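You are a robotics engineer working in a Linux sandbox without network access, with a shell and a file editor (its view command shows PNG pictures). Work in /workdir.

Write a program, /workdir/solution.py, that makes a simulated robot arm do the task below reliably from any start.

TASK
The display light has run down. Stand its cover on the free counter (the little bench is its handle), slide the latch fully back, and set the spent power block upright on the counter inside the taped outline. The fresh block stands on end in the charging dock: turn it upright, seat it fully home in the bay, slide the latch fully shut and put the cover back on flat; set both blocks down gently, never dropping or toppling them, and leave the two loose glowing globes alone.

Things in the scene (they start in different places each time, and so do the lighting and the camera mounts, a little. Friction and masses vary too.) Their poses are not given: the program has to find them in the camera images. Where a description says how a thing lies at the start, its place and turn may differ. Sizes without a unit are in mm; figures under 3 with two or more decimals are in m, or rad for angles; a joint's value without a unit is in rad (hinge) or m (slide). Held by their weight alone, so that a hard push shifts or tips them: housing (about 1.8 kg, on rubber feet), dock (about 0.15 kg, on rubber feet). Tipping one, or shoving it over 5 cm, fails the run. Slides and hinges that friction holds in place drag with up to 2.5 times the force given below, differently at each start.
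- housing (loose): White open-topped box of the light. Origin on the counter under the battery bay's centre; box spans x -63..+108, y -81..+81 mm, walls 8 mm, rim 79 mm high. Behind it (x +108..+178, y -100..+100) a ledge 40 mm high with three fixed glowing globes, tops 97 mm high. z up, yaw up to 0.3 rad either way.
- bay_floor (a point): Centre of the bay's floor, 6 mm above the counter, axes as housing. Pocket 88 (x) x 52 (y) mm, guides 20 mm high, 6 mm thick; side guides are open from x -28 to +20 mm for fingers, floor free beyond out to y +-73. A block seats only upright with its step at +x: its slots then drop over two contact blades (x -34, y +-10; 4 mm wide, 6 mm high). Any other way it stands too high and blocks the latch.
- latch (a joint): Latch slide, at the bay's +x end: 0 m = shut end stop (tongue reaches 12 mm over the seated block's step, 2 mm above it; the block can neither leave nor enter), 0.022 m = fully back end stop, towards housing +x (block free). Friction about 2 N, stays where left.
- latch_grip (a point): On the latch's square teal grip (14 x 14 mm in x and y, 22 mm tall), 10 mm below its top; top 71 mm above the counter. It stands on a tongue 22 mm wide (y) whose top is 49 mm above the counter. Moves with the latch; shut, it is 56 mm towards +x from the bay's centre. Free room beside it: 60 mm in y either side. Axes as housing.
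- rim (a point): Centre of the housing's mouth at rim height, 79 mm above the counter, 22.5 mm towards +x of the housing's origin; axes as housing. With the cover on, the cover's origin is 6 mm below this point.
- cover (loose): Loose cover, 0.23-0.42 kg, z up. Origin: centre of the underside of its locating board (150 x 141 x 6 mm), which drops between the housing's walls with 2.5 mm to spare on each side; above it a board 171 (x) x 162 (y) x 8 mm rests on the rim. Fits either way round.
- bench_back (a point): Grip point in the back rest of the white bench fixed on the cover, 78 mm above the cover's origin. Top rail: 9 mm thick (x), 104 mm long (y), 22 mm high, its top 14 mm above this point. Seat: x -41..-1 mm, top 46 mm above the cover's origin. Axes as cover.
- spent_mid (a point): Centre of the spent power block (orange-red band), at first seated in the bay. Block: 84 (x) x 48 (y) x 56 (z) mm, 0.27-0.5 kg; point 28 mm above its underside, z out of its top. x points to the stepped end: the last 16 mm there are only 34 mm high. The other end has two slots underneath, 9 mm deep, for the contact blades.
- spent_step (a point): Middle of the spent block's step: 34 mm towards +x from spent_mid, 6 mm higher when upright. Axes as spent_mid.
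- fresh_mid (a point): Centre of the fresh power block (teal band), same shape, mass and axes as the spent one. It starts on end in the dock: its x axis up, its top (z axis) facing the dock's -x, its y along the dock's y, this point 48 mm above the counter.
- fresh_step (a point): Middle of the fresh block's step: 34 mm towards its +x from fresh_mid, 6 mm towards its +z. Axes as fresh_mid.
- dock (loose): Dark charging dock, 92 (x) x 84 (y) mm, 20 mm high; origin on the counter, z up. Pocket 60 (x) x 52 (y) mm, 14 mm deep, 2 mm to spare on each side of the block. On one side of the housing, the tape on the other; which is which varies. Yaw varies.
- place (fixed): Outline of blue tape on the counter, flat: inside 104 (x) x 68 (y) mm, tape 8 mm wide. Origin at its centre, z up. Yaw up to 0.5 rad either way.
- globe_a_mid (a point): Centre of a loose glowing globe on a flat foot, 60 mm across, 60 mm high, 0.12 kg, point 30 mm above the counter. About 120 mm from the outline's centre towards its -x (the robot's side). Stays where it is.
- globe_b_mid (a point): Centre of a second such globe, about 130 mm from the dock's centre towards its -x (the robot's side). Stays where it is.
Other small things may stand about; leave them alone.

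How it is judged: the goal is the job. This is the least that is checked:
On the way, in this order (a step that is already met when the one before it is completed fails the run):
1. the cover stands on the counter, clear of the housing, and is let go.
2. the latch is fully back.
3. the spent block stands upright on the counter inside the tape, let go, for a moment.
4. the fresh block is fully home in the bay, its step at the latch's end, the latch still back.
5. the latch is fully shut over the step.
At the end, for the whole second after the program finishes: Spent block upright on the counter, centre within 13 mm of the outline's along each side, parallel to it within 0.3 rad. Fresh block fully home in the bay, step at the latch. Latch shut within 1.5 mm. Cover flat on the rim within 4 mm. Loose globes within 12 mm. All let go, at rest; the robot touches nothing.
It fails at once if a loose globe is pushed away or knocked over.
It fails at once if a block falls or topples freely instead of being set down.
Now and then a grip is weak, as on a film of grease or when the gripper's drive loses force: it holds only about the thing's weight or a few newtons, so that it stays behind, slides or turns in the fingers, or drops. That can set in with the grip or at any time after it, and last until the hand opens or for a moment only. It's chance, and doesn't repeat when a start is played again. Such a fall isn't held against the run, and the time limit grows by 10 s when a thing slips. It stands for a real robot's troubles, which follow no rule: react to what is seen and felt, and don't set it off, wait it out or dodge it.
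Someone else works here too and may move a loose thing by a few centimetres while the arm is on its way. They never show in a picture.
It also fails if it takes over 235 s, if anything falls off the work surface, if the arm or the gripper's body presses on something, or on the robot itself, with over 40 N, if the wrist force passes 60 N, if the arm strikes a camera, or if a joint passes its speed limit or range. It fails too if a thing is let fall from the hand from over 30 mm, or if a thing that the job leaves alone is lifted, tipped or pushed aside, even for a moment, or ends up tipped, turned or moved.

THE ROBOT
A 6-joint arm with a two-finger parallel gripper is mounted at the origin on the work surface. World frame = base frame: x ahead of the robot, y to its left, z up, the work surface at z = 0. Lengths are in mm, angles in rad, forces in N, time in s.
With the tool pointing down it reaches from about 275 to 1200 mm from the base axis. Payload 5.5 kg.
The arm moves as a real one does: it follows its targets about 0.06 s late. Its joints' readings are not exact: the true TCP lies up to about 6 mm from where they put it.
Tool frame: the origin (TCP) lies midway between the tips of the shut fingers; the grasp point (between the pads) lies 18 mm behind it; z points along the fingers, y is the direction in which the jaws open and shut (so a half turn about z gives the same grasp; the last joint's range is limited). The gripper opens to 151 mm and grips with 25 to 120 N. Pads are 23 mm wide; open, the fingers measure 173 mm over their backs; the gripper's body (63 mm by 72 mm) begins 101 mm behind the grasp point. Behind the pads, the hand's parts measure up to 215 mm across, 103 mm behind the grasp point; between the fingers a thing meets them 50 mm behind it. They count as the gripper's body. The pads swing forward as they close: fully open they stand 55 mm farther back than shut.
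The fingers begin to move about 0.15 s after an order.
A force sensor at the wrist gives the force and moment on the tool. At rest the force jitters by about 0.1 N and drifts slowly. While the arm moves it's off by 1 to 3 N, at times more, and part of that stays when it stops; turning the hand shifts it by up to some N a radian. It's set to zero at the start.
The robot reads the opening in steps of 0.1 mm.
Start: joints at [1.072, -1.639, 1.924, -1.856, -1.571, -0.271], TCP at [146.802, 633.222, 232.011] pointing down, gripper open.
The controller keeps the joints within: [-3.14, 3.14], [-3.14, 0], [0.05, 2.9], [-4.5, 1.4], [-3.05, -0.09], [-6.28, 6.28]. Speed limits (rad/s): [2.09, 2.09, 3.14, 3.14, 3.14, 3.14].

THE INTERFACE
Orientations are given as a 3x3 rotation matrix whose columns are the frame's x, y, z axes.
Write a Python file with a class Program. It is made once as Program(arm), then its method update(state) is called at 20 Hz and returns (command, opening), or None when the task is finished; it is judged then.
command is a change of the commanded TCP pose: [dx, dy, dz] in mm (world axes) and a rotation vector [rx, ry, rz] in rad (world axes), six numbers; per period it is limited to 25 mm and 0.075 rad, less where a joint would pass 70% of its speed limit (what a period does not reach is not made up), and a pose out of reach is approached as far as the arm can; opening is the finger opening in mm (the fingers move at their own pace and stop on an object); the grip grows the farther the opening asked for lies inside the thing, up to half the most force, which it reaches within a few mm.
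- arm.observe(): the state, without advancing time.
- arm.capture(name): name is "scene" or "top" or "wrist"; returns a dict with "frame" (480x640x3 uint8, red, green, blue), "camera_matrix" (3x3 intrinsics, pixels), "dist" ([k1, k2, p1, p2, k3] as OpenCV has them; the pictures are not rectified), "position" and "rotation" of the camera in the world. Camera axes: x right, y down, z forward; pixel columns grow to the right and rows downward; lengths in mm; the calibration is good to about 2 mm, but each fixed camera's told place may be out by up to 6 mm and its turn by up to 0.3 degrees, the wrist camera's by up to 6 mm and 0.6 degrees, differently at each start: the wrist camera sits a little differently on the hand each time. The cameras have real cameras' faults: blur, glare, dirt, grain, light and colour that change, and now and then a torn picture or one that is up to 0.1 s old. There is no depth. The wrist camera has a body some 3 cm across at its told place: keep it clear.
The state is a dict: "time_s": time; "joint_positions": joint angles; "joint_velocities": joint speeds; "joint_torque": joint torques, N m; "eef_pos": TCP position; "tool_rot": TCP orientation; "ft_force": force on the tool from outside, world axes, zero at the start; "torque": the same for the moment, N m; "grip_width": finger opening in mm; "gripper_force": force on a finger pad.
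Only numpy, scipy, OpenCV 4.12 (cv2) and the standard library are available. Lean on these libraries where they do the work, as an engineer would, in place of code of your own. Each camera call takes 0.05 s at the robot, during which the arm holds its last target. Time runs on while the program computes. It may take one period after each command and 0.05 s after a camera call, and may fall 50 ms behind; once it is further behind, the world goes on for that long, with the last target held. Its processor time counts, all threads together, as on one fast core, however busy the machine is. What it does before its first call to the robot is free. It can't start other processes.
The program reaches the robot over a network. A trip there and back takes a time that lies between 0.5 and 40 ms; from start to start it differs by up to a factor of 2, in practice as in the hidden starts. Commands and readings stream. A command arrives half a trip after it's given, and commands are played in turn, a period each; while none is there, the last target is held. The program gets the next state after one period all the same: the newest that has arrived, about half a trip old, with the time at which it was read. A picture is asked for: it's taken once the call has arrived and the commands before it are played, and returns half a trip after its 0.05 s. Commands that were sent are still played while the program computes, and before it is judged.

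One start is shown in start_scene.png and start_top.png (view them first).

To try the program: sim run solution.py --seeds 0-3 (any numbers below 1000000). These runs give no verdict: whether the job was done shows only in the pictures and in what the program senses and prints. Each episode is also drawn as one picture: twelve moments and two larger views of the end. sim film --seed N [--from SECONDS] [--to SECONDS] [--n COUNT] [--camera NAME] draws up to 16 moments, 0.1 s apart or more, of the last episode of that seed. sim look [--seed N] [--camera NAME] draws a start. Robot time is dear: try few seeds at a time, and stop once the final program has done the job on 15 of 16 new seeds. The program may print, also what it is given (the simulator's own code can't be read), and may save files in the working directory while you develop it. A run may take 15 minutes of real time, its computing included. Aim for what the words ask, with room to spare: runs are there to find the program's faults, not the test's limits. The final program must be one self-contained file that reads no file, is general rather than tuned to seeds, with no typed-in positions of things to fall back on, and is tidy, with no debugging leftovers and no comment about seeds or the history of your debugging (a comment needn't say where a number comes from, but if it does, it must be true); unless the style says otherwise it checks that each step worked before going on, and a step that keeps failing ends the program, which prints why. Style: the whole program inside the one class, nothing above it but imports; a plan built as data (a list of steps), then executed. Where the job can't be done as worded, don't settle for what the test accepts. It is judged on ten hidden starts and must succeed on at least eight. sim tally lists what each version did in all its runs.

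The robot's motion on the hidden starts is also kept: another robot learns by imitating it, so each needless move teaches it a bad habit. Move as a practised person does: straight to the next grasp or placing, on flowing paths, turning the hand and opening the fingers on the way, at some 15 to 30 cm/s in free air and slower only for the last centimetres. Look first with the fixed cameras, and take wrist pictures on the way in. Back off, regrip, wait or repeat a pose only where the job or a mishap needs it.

View /workdir/start_scene.png

View /workdir/start_top.png

```bash
cd /workdir; ls -la; sim --help; sim run --help; sim look --help; sim film --help; nproc; python3 -V
```

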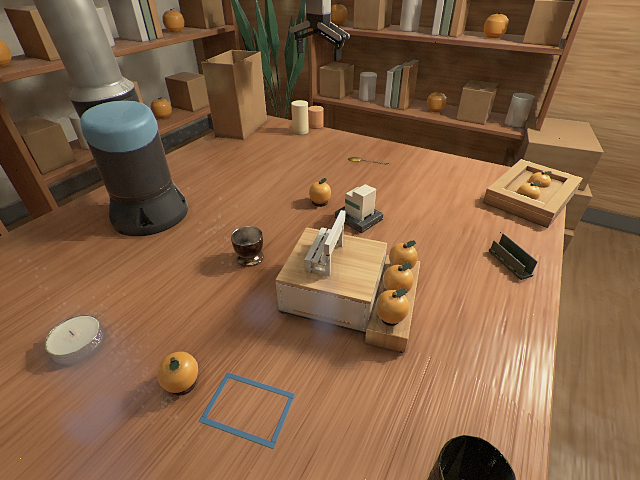

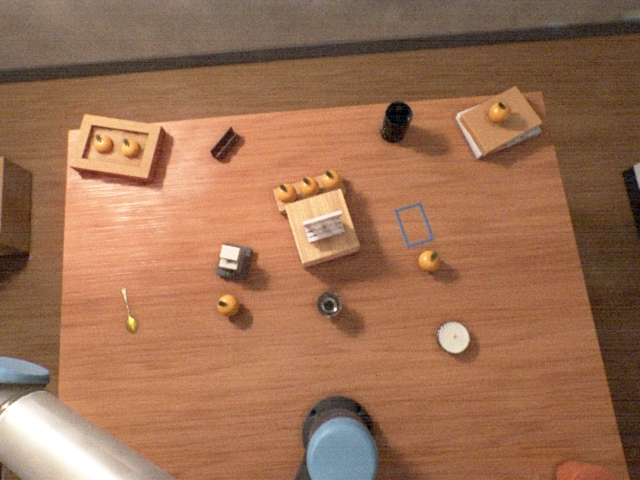

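```text
total 996
drwxr-xr-x  3 agent agent   4096 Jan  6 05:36 .
drwxr-xr-x 23 root  root    4096 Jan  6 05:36 ..
drwxr-xr-x  2 agent agent   4096 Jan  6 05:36 pics
-rw-r--r--  1 agent agent 494098 Jan  1  1970 start_scene.png
-rw-r--r--  1 agent agent 511673 Jan  1  1970 start_top.png
usage: sim [-h] {run,look,film,tally} ...

positional arguments:
  {run,look,film,tally}

options:
  -h, --help            show this help message and exit
usage: sim run [-h] [--seeds SEEDS] [--film] program

positional arguments:
  program

options:
  -h, --help     show this help message and exit
  --seeds SEEDS
  --film
usage: sim look [-h] [--seed SEED] [--camera CAMERA]

options:
  -h, --help       show this help message and exit
  --seed SEED
  --camera CAMERA
usage: sim film [-h] [--seed SEED] [--from START] [--to STOP] [--n N]
                [--camera CAMERA]

options:
  -h, --help       show this help message and exit
  --seed SEED
  --from START
  --to STOP
  --n N
  --camera CAMERA
4
Python 3.13.15
```

```bash
cd /workdir; ls pics; for s in 1 2 3; do sim look --seed $s; done; sim look --seed 1 --camera wrist; ls pics; sim tally; python3 -c "import cv2,scipy,numpy;print(cv2.__version__,scipy.__version__,numpy.__version__)"; pip list 2>/dev/null
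```

```text
picture: /workdir/pics/look_1.png
picture: /workdir/pics/look_2.png
picture: /workdir/pics/look_3.png
picture: /workdir/pics/look_4.png
look_1.png
look_2.png
look_3.png
look_4.png
no runs yet
4.12.0 1.16.1 2.3.5
```

View /workdir/pics/look_1.png

View /workdir/pics/look_2.png

View /workdir/pics/look_3.png

View /workdir/pics/look_4.png

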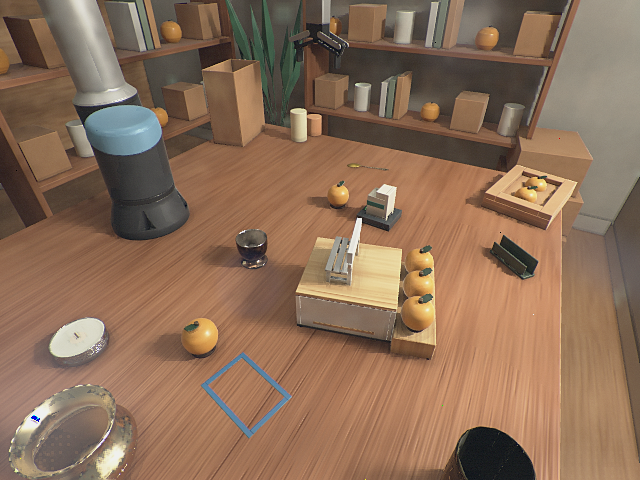

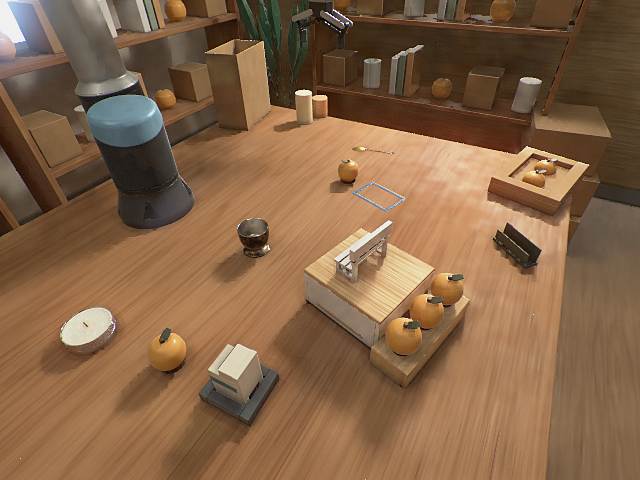

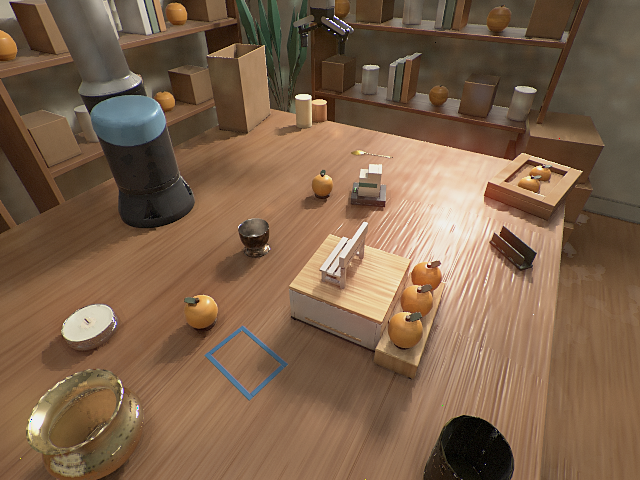

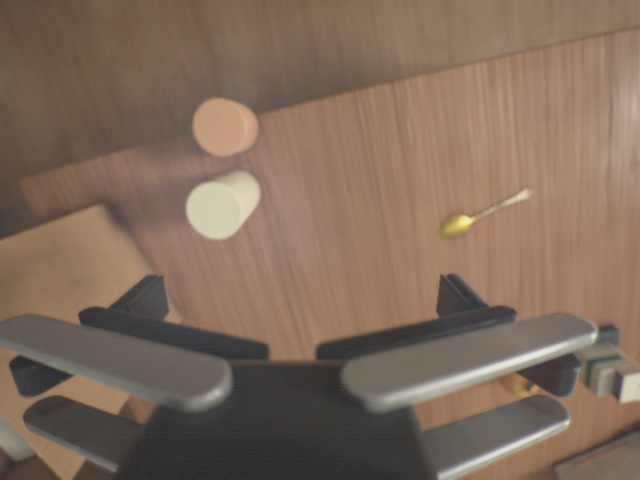

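```bash
cd /workdir; mkdir -p data dev; cat > dev/grab.py <<'E'
import numpy as np, pickle, os, time
class Program:
    def __init__(s, arm):
        s.arm=arm
    def update(s, st):
        d={'st':st}
        for n in ('scene','top','wrist'):
            d[n]=[s.arm.capture(n) for _ in range(3 if n!='wrist' else 1)]
        key='%08.3f'%d['scene'][0]['position'][0]
        pickle.dump(d,open('/workdir/data/g_%s.pkl'%key,'wb'))
        np.set_printoptions(precision=3,suppress=True,linewidth=200)
        print('KEY',key)
        for n in ('scene','top','wrist'):
            c=d[n][0]; print(n,np.array(c['position']),np.array(c['camera_matrix']).ravel()[[0,4,2,5]],np.array(c['dist']))
        R=np.array(st['tool_rot']);c=d['wrist'][0]
        print(R.T@(np.array(c['position'])-st['eef_pos']),(R.T@c['rotation']).ravel())
        print(st, c.keys())
        return None
E
time sim run dev/grab.py --seeds 0-1; ls data pics
```

```text
seed 0: ran (1.71 s)
  peaks (forces smoothed over 0.04 s; joint_speed as a share of its limit): {'wrist_N': 0.04, 'joint_speed': 0.0}
  printed:
    KEY 0765.835
    scene [ 765.835 -472.297  566.266] [366.73 366.79 320.78 231.74] [-0.033  0.037 -0.     0.    -0.013]
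    top [ 262.274   14.617 1229.038] [434.21 433.64 319.42 237.98] [-0.051  0.063 -0.     0.001 -0.022]
    wrist [171.282 711.88  455.262] [333.733 338.467 319.5   239.5  ] [-0.043 -0.001  0.     0.     0.   ]
    [  82.158    6.085 -223.254] [ 0.001 -0.952 -0.307  1.     0.001 -0.001  0.001 -0.307  0.952]
    {'time_s': 0.0, 'joint_positions': array([ 1.072, -1.639,  1.924, -1.856, -1.571, -0.271]), 'joint_velocities': array([ 0.001, -0.   , -0.001, -0.001, -0.   , -0.   ]), 'joint_torque': array([  0.001, -40.823, -47.08 ,  -4.507,  -0.007,   0.002]), 'eef_pos': array([146.802, 633.218, 232.008]), 'tool_rot': array([[ 0.226,  0.974,  0.   ],
           [ 0.974, -0.226, -0.   ],
           [-0.   ,  0.   , -1.   ]]), 'ft_force': array([0., 0., 0.]), 'torque': array([-0.   , -0.001,  0.   ]), 'gripper_force': 0.0, 'grip_width': 150.855} dict_keys(['frame', 'camera_matrix', 'dist', 'position', 'rotation'])
seed 1: ran (1.71 s)
  peaks (forces smoothed over 0.04 s; joint_speed as a share of its limit): {'wrist_N': 0.04, 'joint_speed': 0.0}
  printed:
    KEY 0768.628
    scene [ 768.628 -493.71   527.891] [366.73 366.79 320.78 231.74] [-0.033  0.037 -0.     0.    -0.013]
    top [ 244.768   25.189 1250.098] [434.21 433.64 319.42 237.98] [-0.051  0.063 -0.     0.001 -0.022]
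    wrist [171.282 711.88  455.26 ] [333.733 338.467 319.5   239.5  ] [-0.043 -0.001  0.     0.     0.   ]
    [  82.154    6.086 -223.25 ] [ 0.001 -0.952 -0.307  1.     0.001 -0.001  0.001 -0.307  0.952]
    {'time_s': 0.0, 'joint_positions': array([ 1.072, -1.639,  1.924, -1.856, -1.571, -0.271]), 'joint_velocities': array([-0.   ,  0.   , -0.001, -0.   ,  0.002,  0.001]), 'joint_torque': array([  0.003, -40.831, -47.078,  -4.507,  -0.001,   0.005]), 'eef_pos': array([146.801, 633.223, 232.009]), 'tool_rot': array([[ 0.226,  0.974,  0.   ],
           [ 0.974, -0.226,  0.   ],
           [ 0.   ,  0.   , -1.   ]]), 'ft_force': array([0., 0., 0.]), 'torque': array([0.006, 0.004, 0.002]), 'gripper_force': 0.0, 'grip_width': 150.855} dict_keys(['frame', 'camera_matrix', 'dist', 'position', 'rotation'])
2 run
data:
g_0765.835.pkl
g_0768.628.pkl

pics:
look_1.png
look_2.png
look_3.png
look_4.png

real	0m4.974s
user	0m0.026s
sys	0m0.011s
```

```bash
cd /workdir; sed -i '/print(st/d; /print(R.T/d' dev/grab.py; sim run dev/grab.py --seeds 2-15 > dev/grab.log; grep -E "^seed|KEY|top|scene" dev/grab.log; python3 - <<'E'
import re,os
t=open('/workdir/dev/grab.log').read()
for s,k in re.findall(r'seed (\d+):.*?KEY (\S+)',t,re.S)+[('0','0765.835'),('1','0768.628')]:
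    os.rename(f'data/g_{k}.pkl',f'data/start{s}.pkl')
E
ls data
```

```text
seed 2: ran (1.7 s)
    KEY 0785.143
    scene [ 785.143 -466.14   552.035] [366.73 366.79 320.78 231.74] [-0.033  0.037 -0.     0.    -0.013]
    top [ 256.198   42.145 1255.407] [434.21 433.64 319.42 237.98] [-0.051  0.063 -0.     0.001 -0.022]
seed 3: ran (1.7 s)
    KEY 0784.367
    scene [ 784.367 -481.58   553.31 ] [366.73 366.79 320.78 231.74] [-0.033  0.037 -0.     0.    -0.013]
    top [ 269.227   25.346 1256.317] [434.21 433.64 319.42 237.98] [-0.051  0.063 -0.     0.001 -0.022]
seed 4: ran (1.72 s)
    KEY 0781.938
    scene [ 781.938 -456.498  552.95 ] [366.73 366.79 320.78 231.74] [-0.033  0.037 -0.     0.    -0.013]
    top [ 245.824   12.087 1253.486] [434.21 433.64 319.42 237.98] [-0.051  0.063 -0.     0.001 -0.022]
seed 5: ran (1.71 s)
    KEY 0772.166
    scene [ 772.166 -484.502  552.14 ] [366.73 366.79 320.78 231.74] [-0.033  0.037 -0.     0.    -0.013]
    top [ 254.721   37.033 1241.159] [434.21 433.64 319.42 237.98] [-0.051  0.063 -0.     0.001 -0.022]
seed 6: ran (1.69 s)
    KEY 0767.497
    scene [ 767.497 -478.095  558.807] [366.73 366.79 320.78 231.74] [-0.033  0.037 -0.     0.    -0.013]
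    top [ 281.888   11.035 1243.568] [434.21 433.64 319.42 237.98] [-0.051  0.063 -0.     0.001 -0.022]
seed 7: ran (1.7 s)
    KEY 0760.084
    scene [ 760.084 -489.478  527.23 ] [366.73 366.79 320.78 231.74] [-0.033  0.037 -0.     0.    -0.013]
    top [ 241.564   15.762 1234.114] [434.21 433.64 319.42 237.98] [-0.051  0.063 -0.     0.001 -0.022]
seed 8: ran (1.72 s)
    KEY 0799.141
    scene [ 799.141 -473.08   526.906] [366.73 366.79 320.78 231.74] [-0.033  0.037 -0.     0.    -0.013]
    top [ 276.721   33.653 1245.973] [434.21 433.64 319.42 237.98] [-0.051  0.063 -0.     0.001 -0.022]
seed 9: ran (1.7 s)
    KEY 0773.380
    scene [ 773.38  -465.268  538.983] [366.73 366.79 320.78 231.74] [-0.033  0.037 -0.     0.    -0.013]
    top [ 255.134   24.494 1254.79 ] [434.21 433.64 319.42 237.98] [-0.051  0.063 -0.     0.001 -0.022]
seed 10: ran (1.71 s)
    KEY 0768.992
    scene [ 768.992 -467.391  550.381] [366.73 366.79 320.78 231.74] [-0.033  0.037 -0.     0.    -0.013]
    top [ 281.575   15.472 1260.381] [434.21 433.64 319.42 237.98] [-0.051  0.063 -0.     0.001 -0.022]
seed 11: ran (1.69 s)
    KEY 0760.571
    scene [ 760.571 -455.878  551.3  ] [366.73 366.79 320.78 231.74] [-0.033  0.037 -0.     0.    -0.013]
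    top [ 251.73    17.047 1260.652] [434.21 433.64 319.42 237.98] [-0.051  0.063 -0.     0.001 -0.022]
seed 12: ran (1.69 s)
    KEY 0772.341
    scene [ 772.341 -466.515  561.955] [366.73 366.79 320.78 231.74] [-0.033  0.037 -0.     0.    -0.013]
    top [ 264.356   31.805 1243.28 ] [434.21 433.64 319.42 237.98] [-0.051  0.063 -0.     0.001 -0.022]
seed 13: ran (1.72 s)
    KEY 0790.002
    scene [ 790.002 -471.178  555.661] [366.73 366.79 320.78 231.74] [-0.033  0.037 -0.     0.    -0.013]
    top [ 279.055   22.331 1256.736] [434.21 433.64 319.42 237.98] [-0.051  0.063 -0.     0.001 -0.022]
seed 14: ran (1.72 s)
    KEY 0784.609
    scene [ 784.609 -482.545  545.468] [366.73 366.79 320.78 231.74] [-0.033  0.037 -0.     0.    -0.013]
    top [ 275.923   24.764 1247.576] [434.21 433.64 319.42 237.98] [-0.051  0.063 -0.     0.001 -0.022]
seed 15: ran (1.71 s)
    KEY 0767.795
    scene [ 767.795 -496.993  537.796] [366.73 366.79 320.78 231.74] [-0.033  0.037 -0.     0.    -0.013]
    top [ 252.187   29.135 1255.386] [434.21 433.64 319.42 237.98] [-0.051  0.063 -0.     0.001 -0.022]
start0.pkl
start1.pkl
start10.pkl
start11.pkl
start12.pkl
start13.pkl
start14.pkl
start15.pkl
start2.pkl
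start3.pkl
start4.pkl
start5.pkl
start6.pkl
start7.pkl
start8.pkl
start9.pkl
```

```bash
cd /workdir; cat > dev/u.py <<'E'
import numpy as np, cv2, pickle
np.set_printoptions(precision=2,suppress=True,linewidth=200)
def load(s): return pickle.load(open(f'/workdir/data/start{s}.pkl','rb'))
def proj(c,P):
    P=np.asarray(P,float); q=(P-c['position'])@c['rotation']
    x=q[...,0]/q[...,2];y=q[...,1]/q[...,2];r=np.minimum(x*x+y*y,2);k1,k2,p1,p2,k3=c['dist']
    f=1+r*(k1+r*(k2+r*k3));K=np.array(c['camera_matrix'])
    return np.stack([K[0,0]*(x*f+2*p1*x*y+p2*(r+2*x*x))+K[0,2],K[1,1]*(y*f+p1*(r+2*y*y)+2*p2*x*y)+K[1,2]],-1)
def ortho(c,z,x0=100,x1=950,y0=-650,y1=650,r=2.):
    X,Y=np.meshgrid(np.arange(x1,x0,-r),np.arange(y1,y0,-r),indexing='ij')
    uv=proj(c,np.stack([X,Y,X*0+z],-1)).astype(np.float32)
    return cv2.remap(c['frame'],uv[...,0],uv[...,1],cv2.INTER_CUBIC)
def tile(ims,n):
    ims=list(ims)
    while len(ims)%n: ims.append(ims[0]*0)
    return np.vstack([np.hstack(ims[i:i+n]) for i in range(0,len(ims),n)])
def save(n,im): cv2.imwrite('/workdir/pics/'+n+'.png',im[...,::-1] if im.ndim==3 else im)
E
cd dev; python3 - <<'E'
from u import *
ims=[]
for s in range(16):
    im=ortho(load(s)['top'][0],0,x0=-100,r=3.)
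    for x in range(0,901,200):
        for y in range(-600,601,200): cv2.circle(im,(int((650-y)/3),int((950-x)/3)),1,(0,255,0),-1)
    ims.append(im)
save('a',tile(ims,4))
save('b',tile([load(s)['scene'][0]['frame'][130:450,120:540] for s in range(16)],4))
E
```

View /workdir/pics/a.png

View /workdir/pics/b.png

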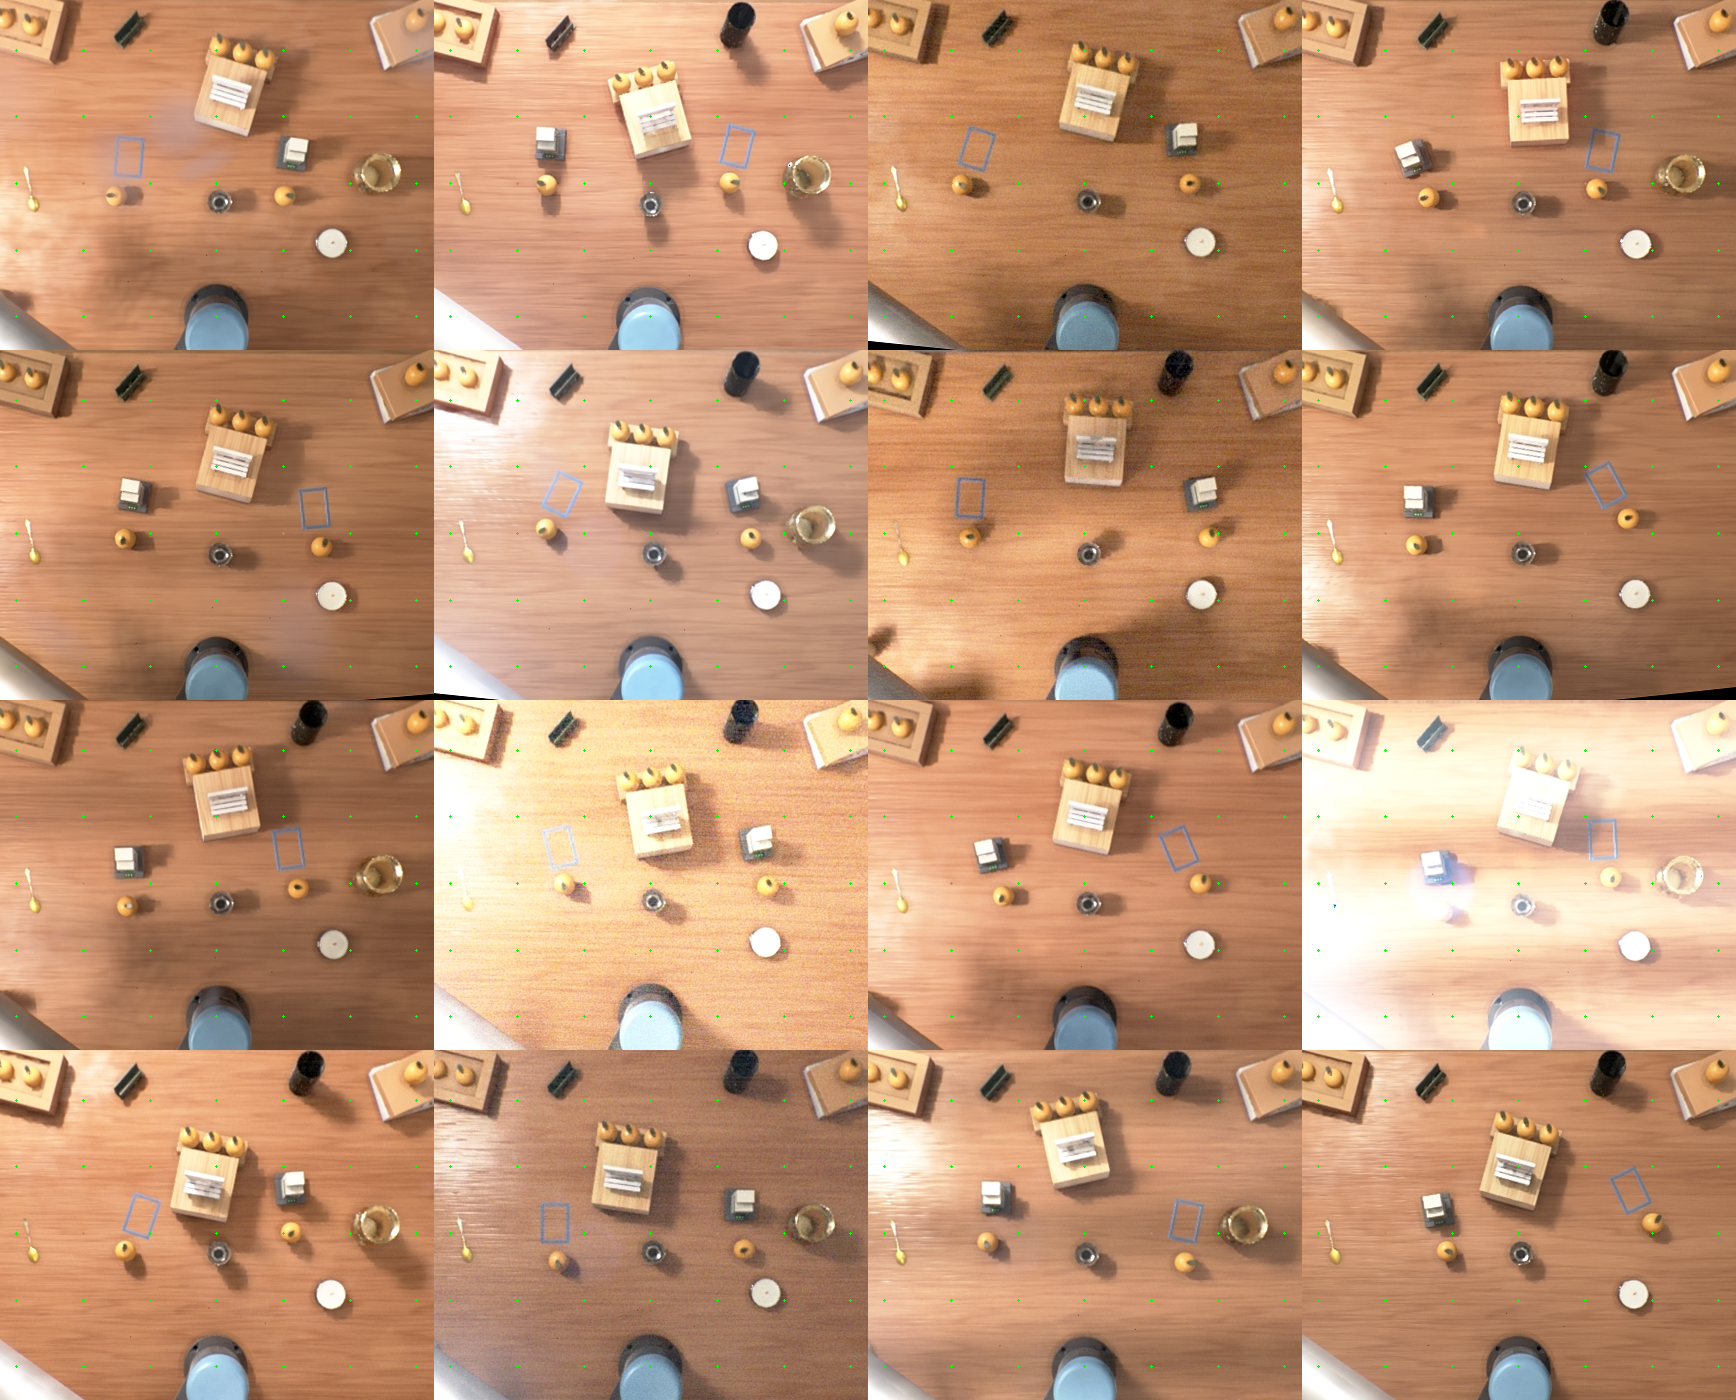

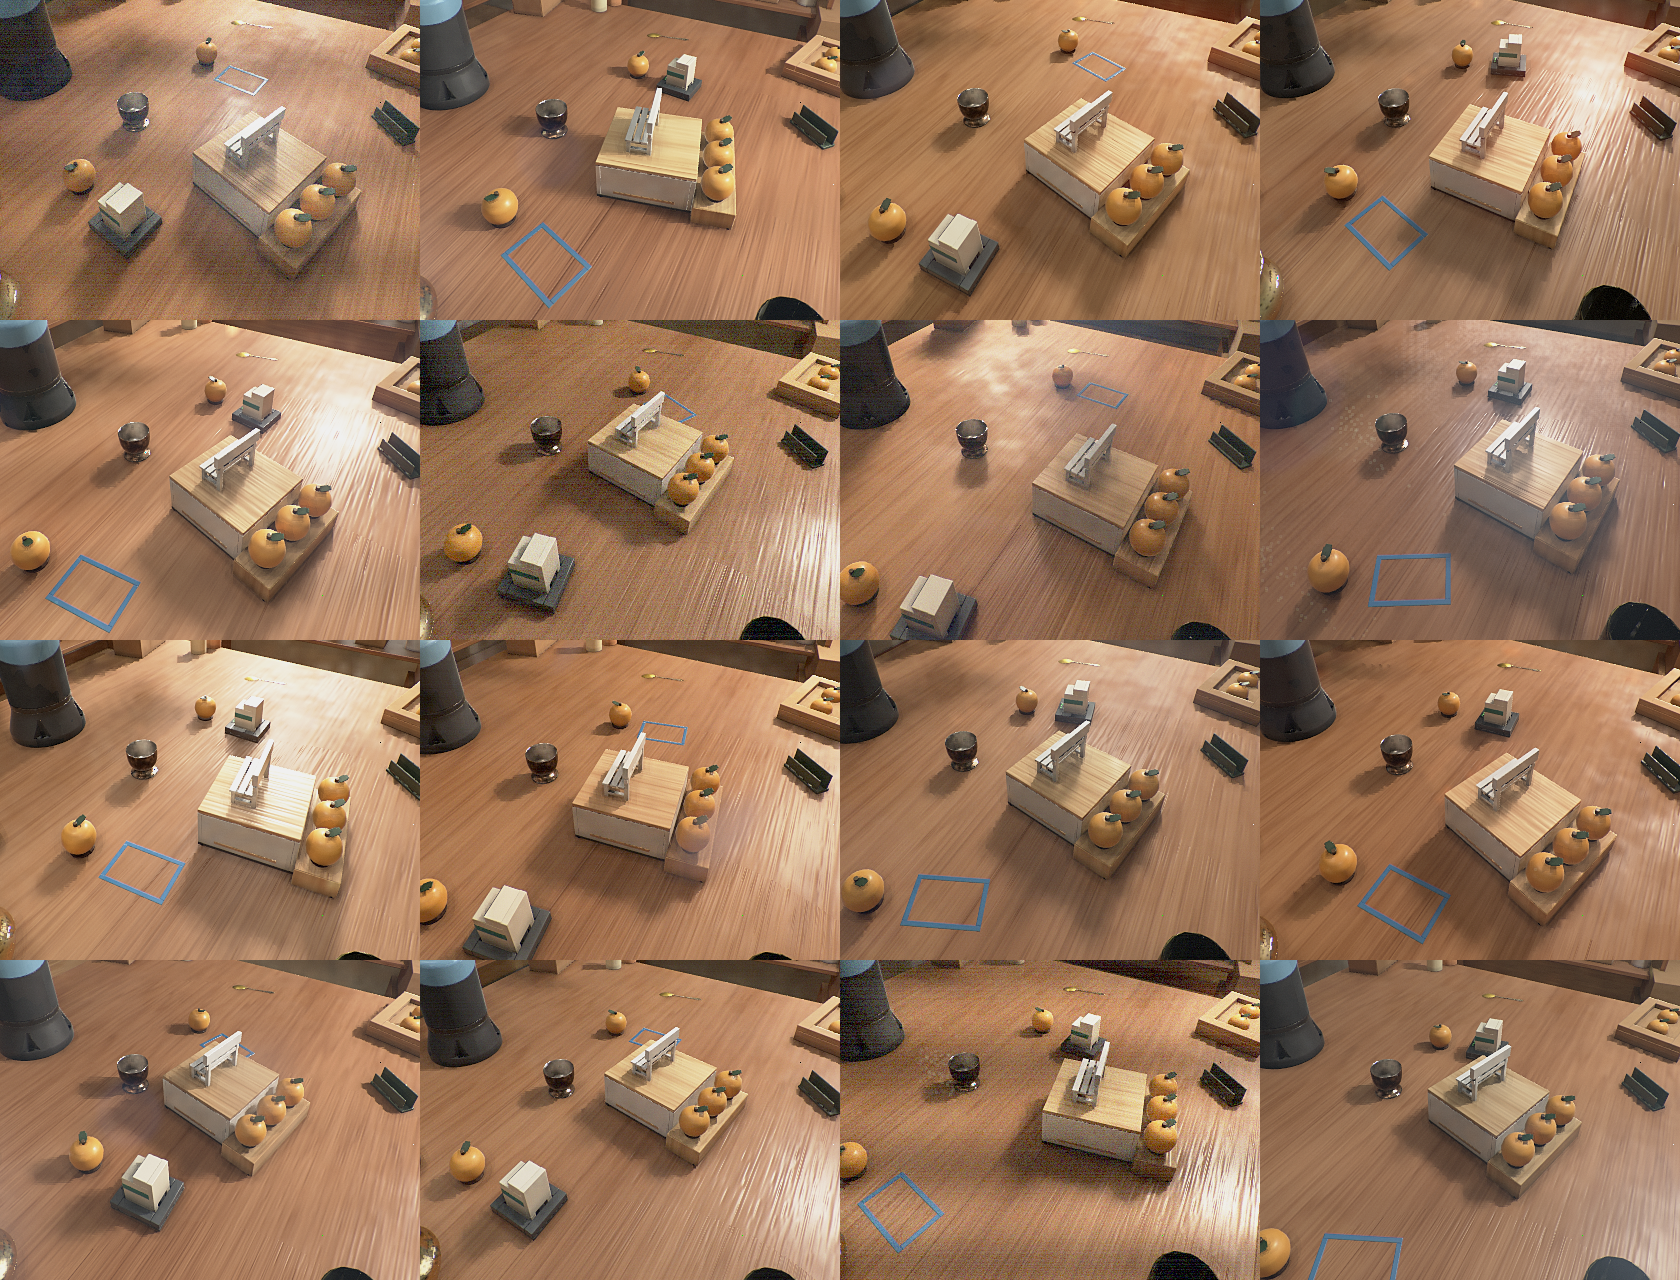

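```bash
cd /workdir/dev; cat > kin.py <<'E'
import numpy as np
from scipy.spatial.transform import Rotation as Ro
from scipy.optimize import least_squares
DH=[(180.7,0,np.pi/2),(0,-612.7,0),(0,-571.55,0),(174.15,0,np.pi/2),(119.85,0,-np.pi/2),(116.55,0,0)]
def frames(q):
    T=np.diag([-1.,-1,1,1]);o=[]
    for t,(d,a,al) in zip(q,DH):
        c,s,ca,sa=np.cos(t),np.sin(t),np.cos(al),np.sin(al)
        T=T@np.array([[c,-s*ca,s*sa,a*c],[s,c*ca,-c*sa,a*s],[0,sa,ca,d],[0,0,0,1]]);o.append(T)
    return o
E
python3 - <<'E'
from u import *; from kin import *
st=load(0)['st'];F=frames(st['joint_positions'])[-1]
T=np.eye(4);T[:3,:3]=st['tool_rot'];T[:3,3]=st['eef_pos']
X=np.linalg.inv(F)@T;print(X)
def ik(p,R,q0):
    def f(q):
        T=frames(q)[-1]@X
        return np.r_[T[:3,3]-p,300*Ro.from_matrix(T[:3,:3]@R.T).as_rotvec()]
    r=least_squares(f,q0);return r.x,r.cost
D=np.diag([-1.,1,-1])
for (x,y) in [(410,250),(410,-250),(480,-220),(480,220),(440,330),(440,-330)]:
  for yaw in (-.3,0,.3):
    for a in (35,45,55):
        R=Ro.from_euler('ZY',[yaw,-np.radians(a)]).as_matrix()@D
        q,c=ik([x,y,40],R,[np.arctan2(y,x)-.5,-1.7,2.6,-2.8,-1.57,2.8])
        print(x,y,yaw,a,q,round(c,1),frames(q)[4][:3,3].round(),frames(q)[3][:3,3].round())
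save('a',tile([load(s)['wrist'][0]['frame'] for s in range(9)],3))
E
```

View /workdir/pics/a.png

```text
[[  0.     1.     0.     0.04]
 [ -1.     0.     0.     0.42]
 [  0.    -0.     1.   282.46]
 [  0.     0.     0.     1.  ]]
410 250 -0.3 35 [ 0.54 -1.75  2.71 -2.97 -2.01  3.88] 0.0 [191. 318. 367.] [ 98. 262. 316.]
410 250 -0.3 45 [ 0.67 -1.57  2.76 -3.27 -2.19  3.94] 0.0 [140. 333. 322.] [ 58. 269. 263.]
410 250 -0.3 55 [ 0.79 -1.3   2.78 -3.63 -2.38  3.98] 0.0 [ 98. 347. 269.] [ 27. 275. 203.]
410 250 0 35 [ 0.34 -1.86  2.82 -3.11 -1.77  3.43] 0.0 [181. 250. 367.] [ 87. 216. 301.]
410 250 0 45 [ 0.43 -1.6   2.91 -3.62 -1.87  3.45] 0.0 [128. 250. 322.] [ 47. 213. 241.]
410 250 0 55 [ 0.53 -5.11  3.34 -0.69 -2.    3.46] 0.0 [ 83. 250. 269.] [ 18. 212. 175.]
410 250 0.3 35 [ 0.04 -2.05  2.89 -3.   -1.42  2.93] 0.0 [191. 182. 367.] [ 92. 178. 299.]
410 250 0.3 45 [-0.06 -1.87  3.04 -3.5  -1.32  2.88] 0.0 [140. 166. 322.] [ 53. 171. 240.]
410 250 0.3 55 [-0.36 -3.21  3.14 -2.35 -1.04  2.73] 2.8 [ 97. 150. 268.] [ 22. 178. 178.]
410 -250 -0.3 35 [-1.48 -2.27  2.85 -2.41 -1.01  2.03] 0.0 [ 191. -182.  367.] [181. -67. 336.]
410 -250 -0.3 45 [-1.8  -2.64  2.93 -1.93 -0.79  1.67] 0.0 [ 140. -167.  322.] [167. -50. 313.]
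410 -250 -0.3 55 [-2.29 -0.73  3.4  -3.72 -0.72  0.92] 0.0 [  98. -153.  269.] [166. -75. 328.]
410 -250 0 35 [-1.54 -2.14  2.76 -2.21 -0.96  1.6 ] 0.0 [ 181. -250.  367.] [ 178. -130.  364.]
410 -250 0 45 [-1.77 -2.21  2.82 -1.99 -0.8   1.29] 0.0 [ 128. -250.  322.] [ 151. -135.  345.]
410 -250 0 55 [-1.97 -2.2   2.86 -1.72 -0.72  0.93] 0.0 [  83. -250.  269.] [ 124. -154.  327.]
410 -250 0.3 35 [-1.52 -1.96  2.65 -2.08 -0.98  1.27] 0.0 [ 191. -318.  367.] [ 185. -200.  387.]
410 -250 0.3 45 [-1.68 -1.93  2.68 -1.95 -0.86  1.03] 0.0 [ 140. -334.  322.] [ 152. -223.  366.]
410 -250 0.3 55 [-1.8  -1.82  2.69 -1.81 -0.79  0.77] 0.0 [  98. -347.  269.] [ 120. -252.  339.]
480 -220 -0.3 35 [-1.14 -1.97  2.82 -2.85 -1.13  2.4 ] 0.0 [ 261. -152.  367.] [216. -53. 316.]
480 -220 -0.3 45 [-1.34 -1.99  2.96 -3.01 -0.91  2.26] 0.0 [ 210. -137.  322.] [186. -32. 268.]
480 -220 -0.3 55 [-1.63 -2.1   3.1  -2.9  -0.65  1.98] 0.0 [ 168. -123.  269.] [174. -10. 229.]
480 -220 0 35 [-1.27 -1.97  2.75 -2.56 -0.99  1.93] 0.0 [ 251. -220.  367.] [ 216. -108.  342.]
480 -220 0 45 [-1.47 -2.01  2.85 -2.51 -0.79  1.71] 0.0 [ 198. -220.  322.] [ 185. -101.  310.]
480 -220 0 55 [-1.67 -2.04  2.92 -2.31 -0.62  1.4 ] 0.0 [ 153. -220.  269.] [ 165. -102.  285.]
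480 -220 0.3 35 [-1.3  -1.88  2.64 -2.32 -0.96  1.54] 0.0 [ 261. -288.  367.] [ 229. -172.  369.]
480 -220 0.3 45 [-1.46 -1.86  2.7  -2.22 -0.8   1.31] 0.0 [ 210. -304.  322.] [ 197. -186.  344.]
480 -220 0.3 55 [-1.59 -1.79  2.73 -2.08 -0.68  1.05] 0.0 [ 168. -317.  269.] [ 170. -207.  318.]
480 220 -0.3 35 [ 0.37 -1.68  2.68 -3.07 -1.93  3.72] 0.0 [261. 288. 367.] [163. 250. 309.]
480 220 -0.3 45 [ 0.47 -1.5   2.74 -3.43 -2.09  3.75] 0.0 [210. 303. 322.] [123. 259. 252.]
480 220 -0.3 55 [ 0.58 -1.23  2.77 -3.84 -2.25  3.74] 0.0 [168. 317. 269.] [ 93. 268. 188.]
480 220 0 35 [ 0.17 -1.77  2.77 -3.18 -1.67  3.28] 0.0 [251. 220. 367.] [154. 203. 299.]
480 220 0 45 [ 0.21 -1.54  2.87 -3.68 -1.72  3.29] 0.0 [198. 220. 322.] [114. 202. 238.]
480 220 0 55 [ 0.26 -1.08  2.93 -4.36 -1.78  3.29] 0.0 [153. 220. 269.] [ 85. 202. 171.]
480 220 0.3 35 [-0.09 -1.89  2.83 -3.09 -1.35  2.82] 0.0 [261. 152. 367.] [161. 161. 301.]
480 220 0.3 45 [-0.19 -1.7   2.97 -3.56 -1.23  2.78] 0.0 [210. 136. 322.] [122. 154. 243.]
480 220 0.3 55 [-0.33  0.04  3.14 -5.61 -1.07  2.75] 3.3 [169. 126. 270.] [ 95. 152. 179.]
440 330 -0.3 35 [ 0.67 -1.6   2.56 -2.91 -2.06  4.02] 0.0 [221. 398. 367.] [134. 328. 323.]
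440 330 -0.3 45 [ 0.78 -1.47  2.6  -3.15 -2.24  4.07] 0.0 [170. 413. 322.] [ 93. 337. 271.]
440 330 -0.3 55 [ 0.88 -1.28  2.62 -3.41 -2.43  4.09] 0.0 [128. 427. 269.] [ 60. 346. 211.]
440 330 0 35 [ 0.54 -1.66  2.67 -3.13 -1.87  3.6 ] 0.0 [211. 330. 367.] [123. 277. 305.]
440 330 0 45 [ 0.63 -1.48  2.74 -3.51 -2.    3.62] 0.0 [158. 330. 322.] [ 82. 275. 246.]
440 330 0 55 [ 0.72 -1.2   2.77 -3.96 -2.14  3.61] 0.0 [113. 330. 269.] [ 51. 276. 181.]
440 330 0.3 35 [ 0.34 -1.74  2.76 -3.2  -1.59  3.17] 0.0 [221. 262. 367.] [128. 230. 298.]
440 330 0.3 45 [ 0.35 -1.53  2.86 -3.69 -1.6   3.17] 0.0 [170. 246. 322.] [ 90. 218. 237.]
440 330 0.3 55 [ 0.36 -1.07  2.93 -4.39 -1.62  3.17] 0.0 [128. 233. 269.] [ 63. 209. 170.]
440 -330 -0.3 35 [-1.4  -1.89  2.75 -2.73 -1.03  2.12] 0.0 [ 221. -262.  367.] [ 202. -150.  331.]
440 -330 -0.3 45 [-1.59 -1.89  2.86 -2.82 -0.82  1.96] 0.0 [ 170. -247.  322.] [ 172. -131.  290.]
440 -330 -0.3 55 [-1.78 -1.83  2.97 -2.83 -0.62  1.72] 0.0 [ 128. -233.  269.] [ 153. -117.  254.]
440 -330 0 35 [-1.46 -1.84  2.65 -2.46 -0.96  1.7 ] 0.0 [ 211. -330.  367.] [ 198. -211.  358.]
440 -330 0 45 [-1.62 -1.83  2.72 -2.41 -0.79  1.5 ] 0.0 [ 158. -330.  322.] [ 164. -210.  328.]
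440 -330 0 55 [-1.76 -1.77  2.77 -2.3  -0.64  1.24] 0.0 [ 113. -330.  269.] [ 135. -217.  300.]
440 -330 0.3 35 [-1.46 -1.74  2.52 -2.22 -0.97  1.35] 0.0 [ 221. -398.  367.] [ 207. -280.  382.]
440 -330 0.3 45 [-1.58 -1.7   2.55 -2.13 -0.83  1.15] 0.0 [ 170. -414.  322.] [ 171. -299.  357.]
440 -330 0.3 55 [-1.68 -1.61  2.56 -2.   -0.72  0.92] 0.0 [ 128. -427.  269.] [ 139. -323.  328.]
```

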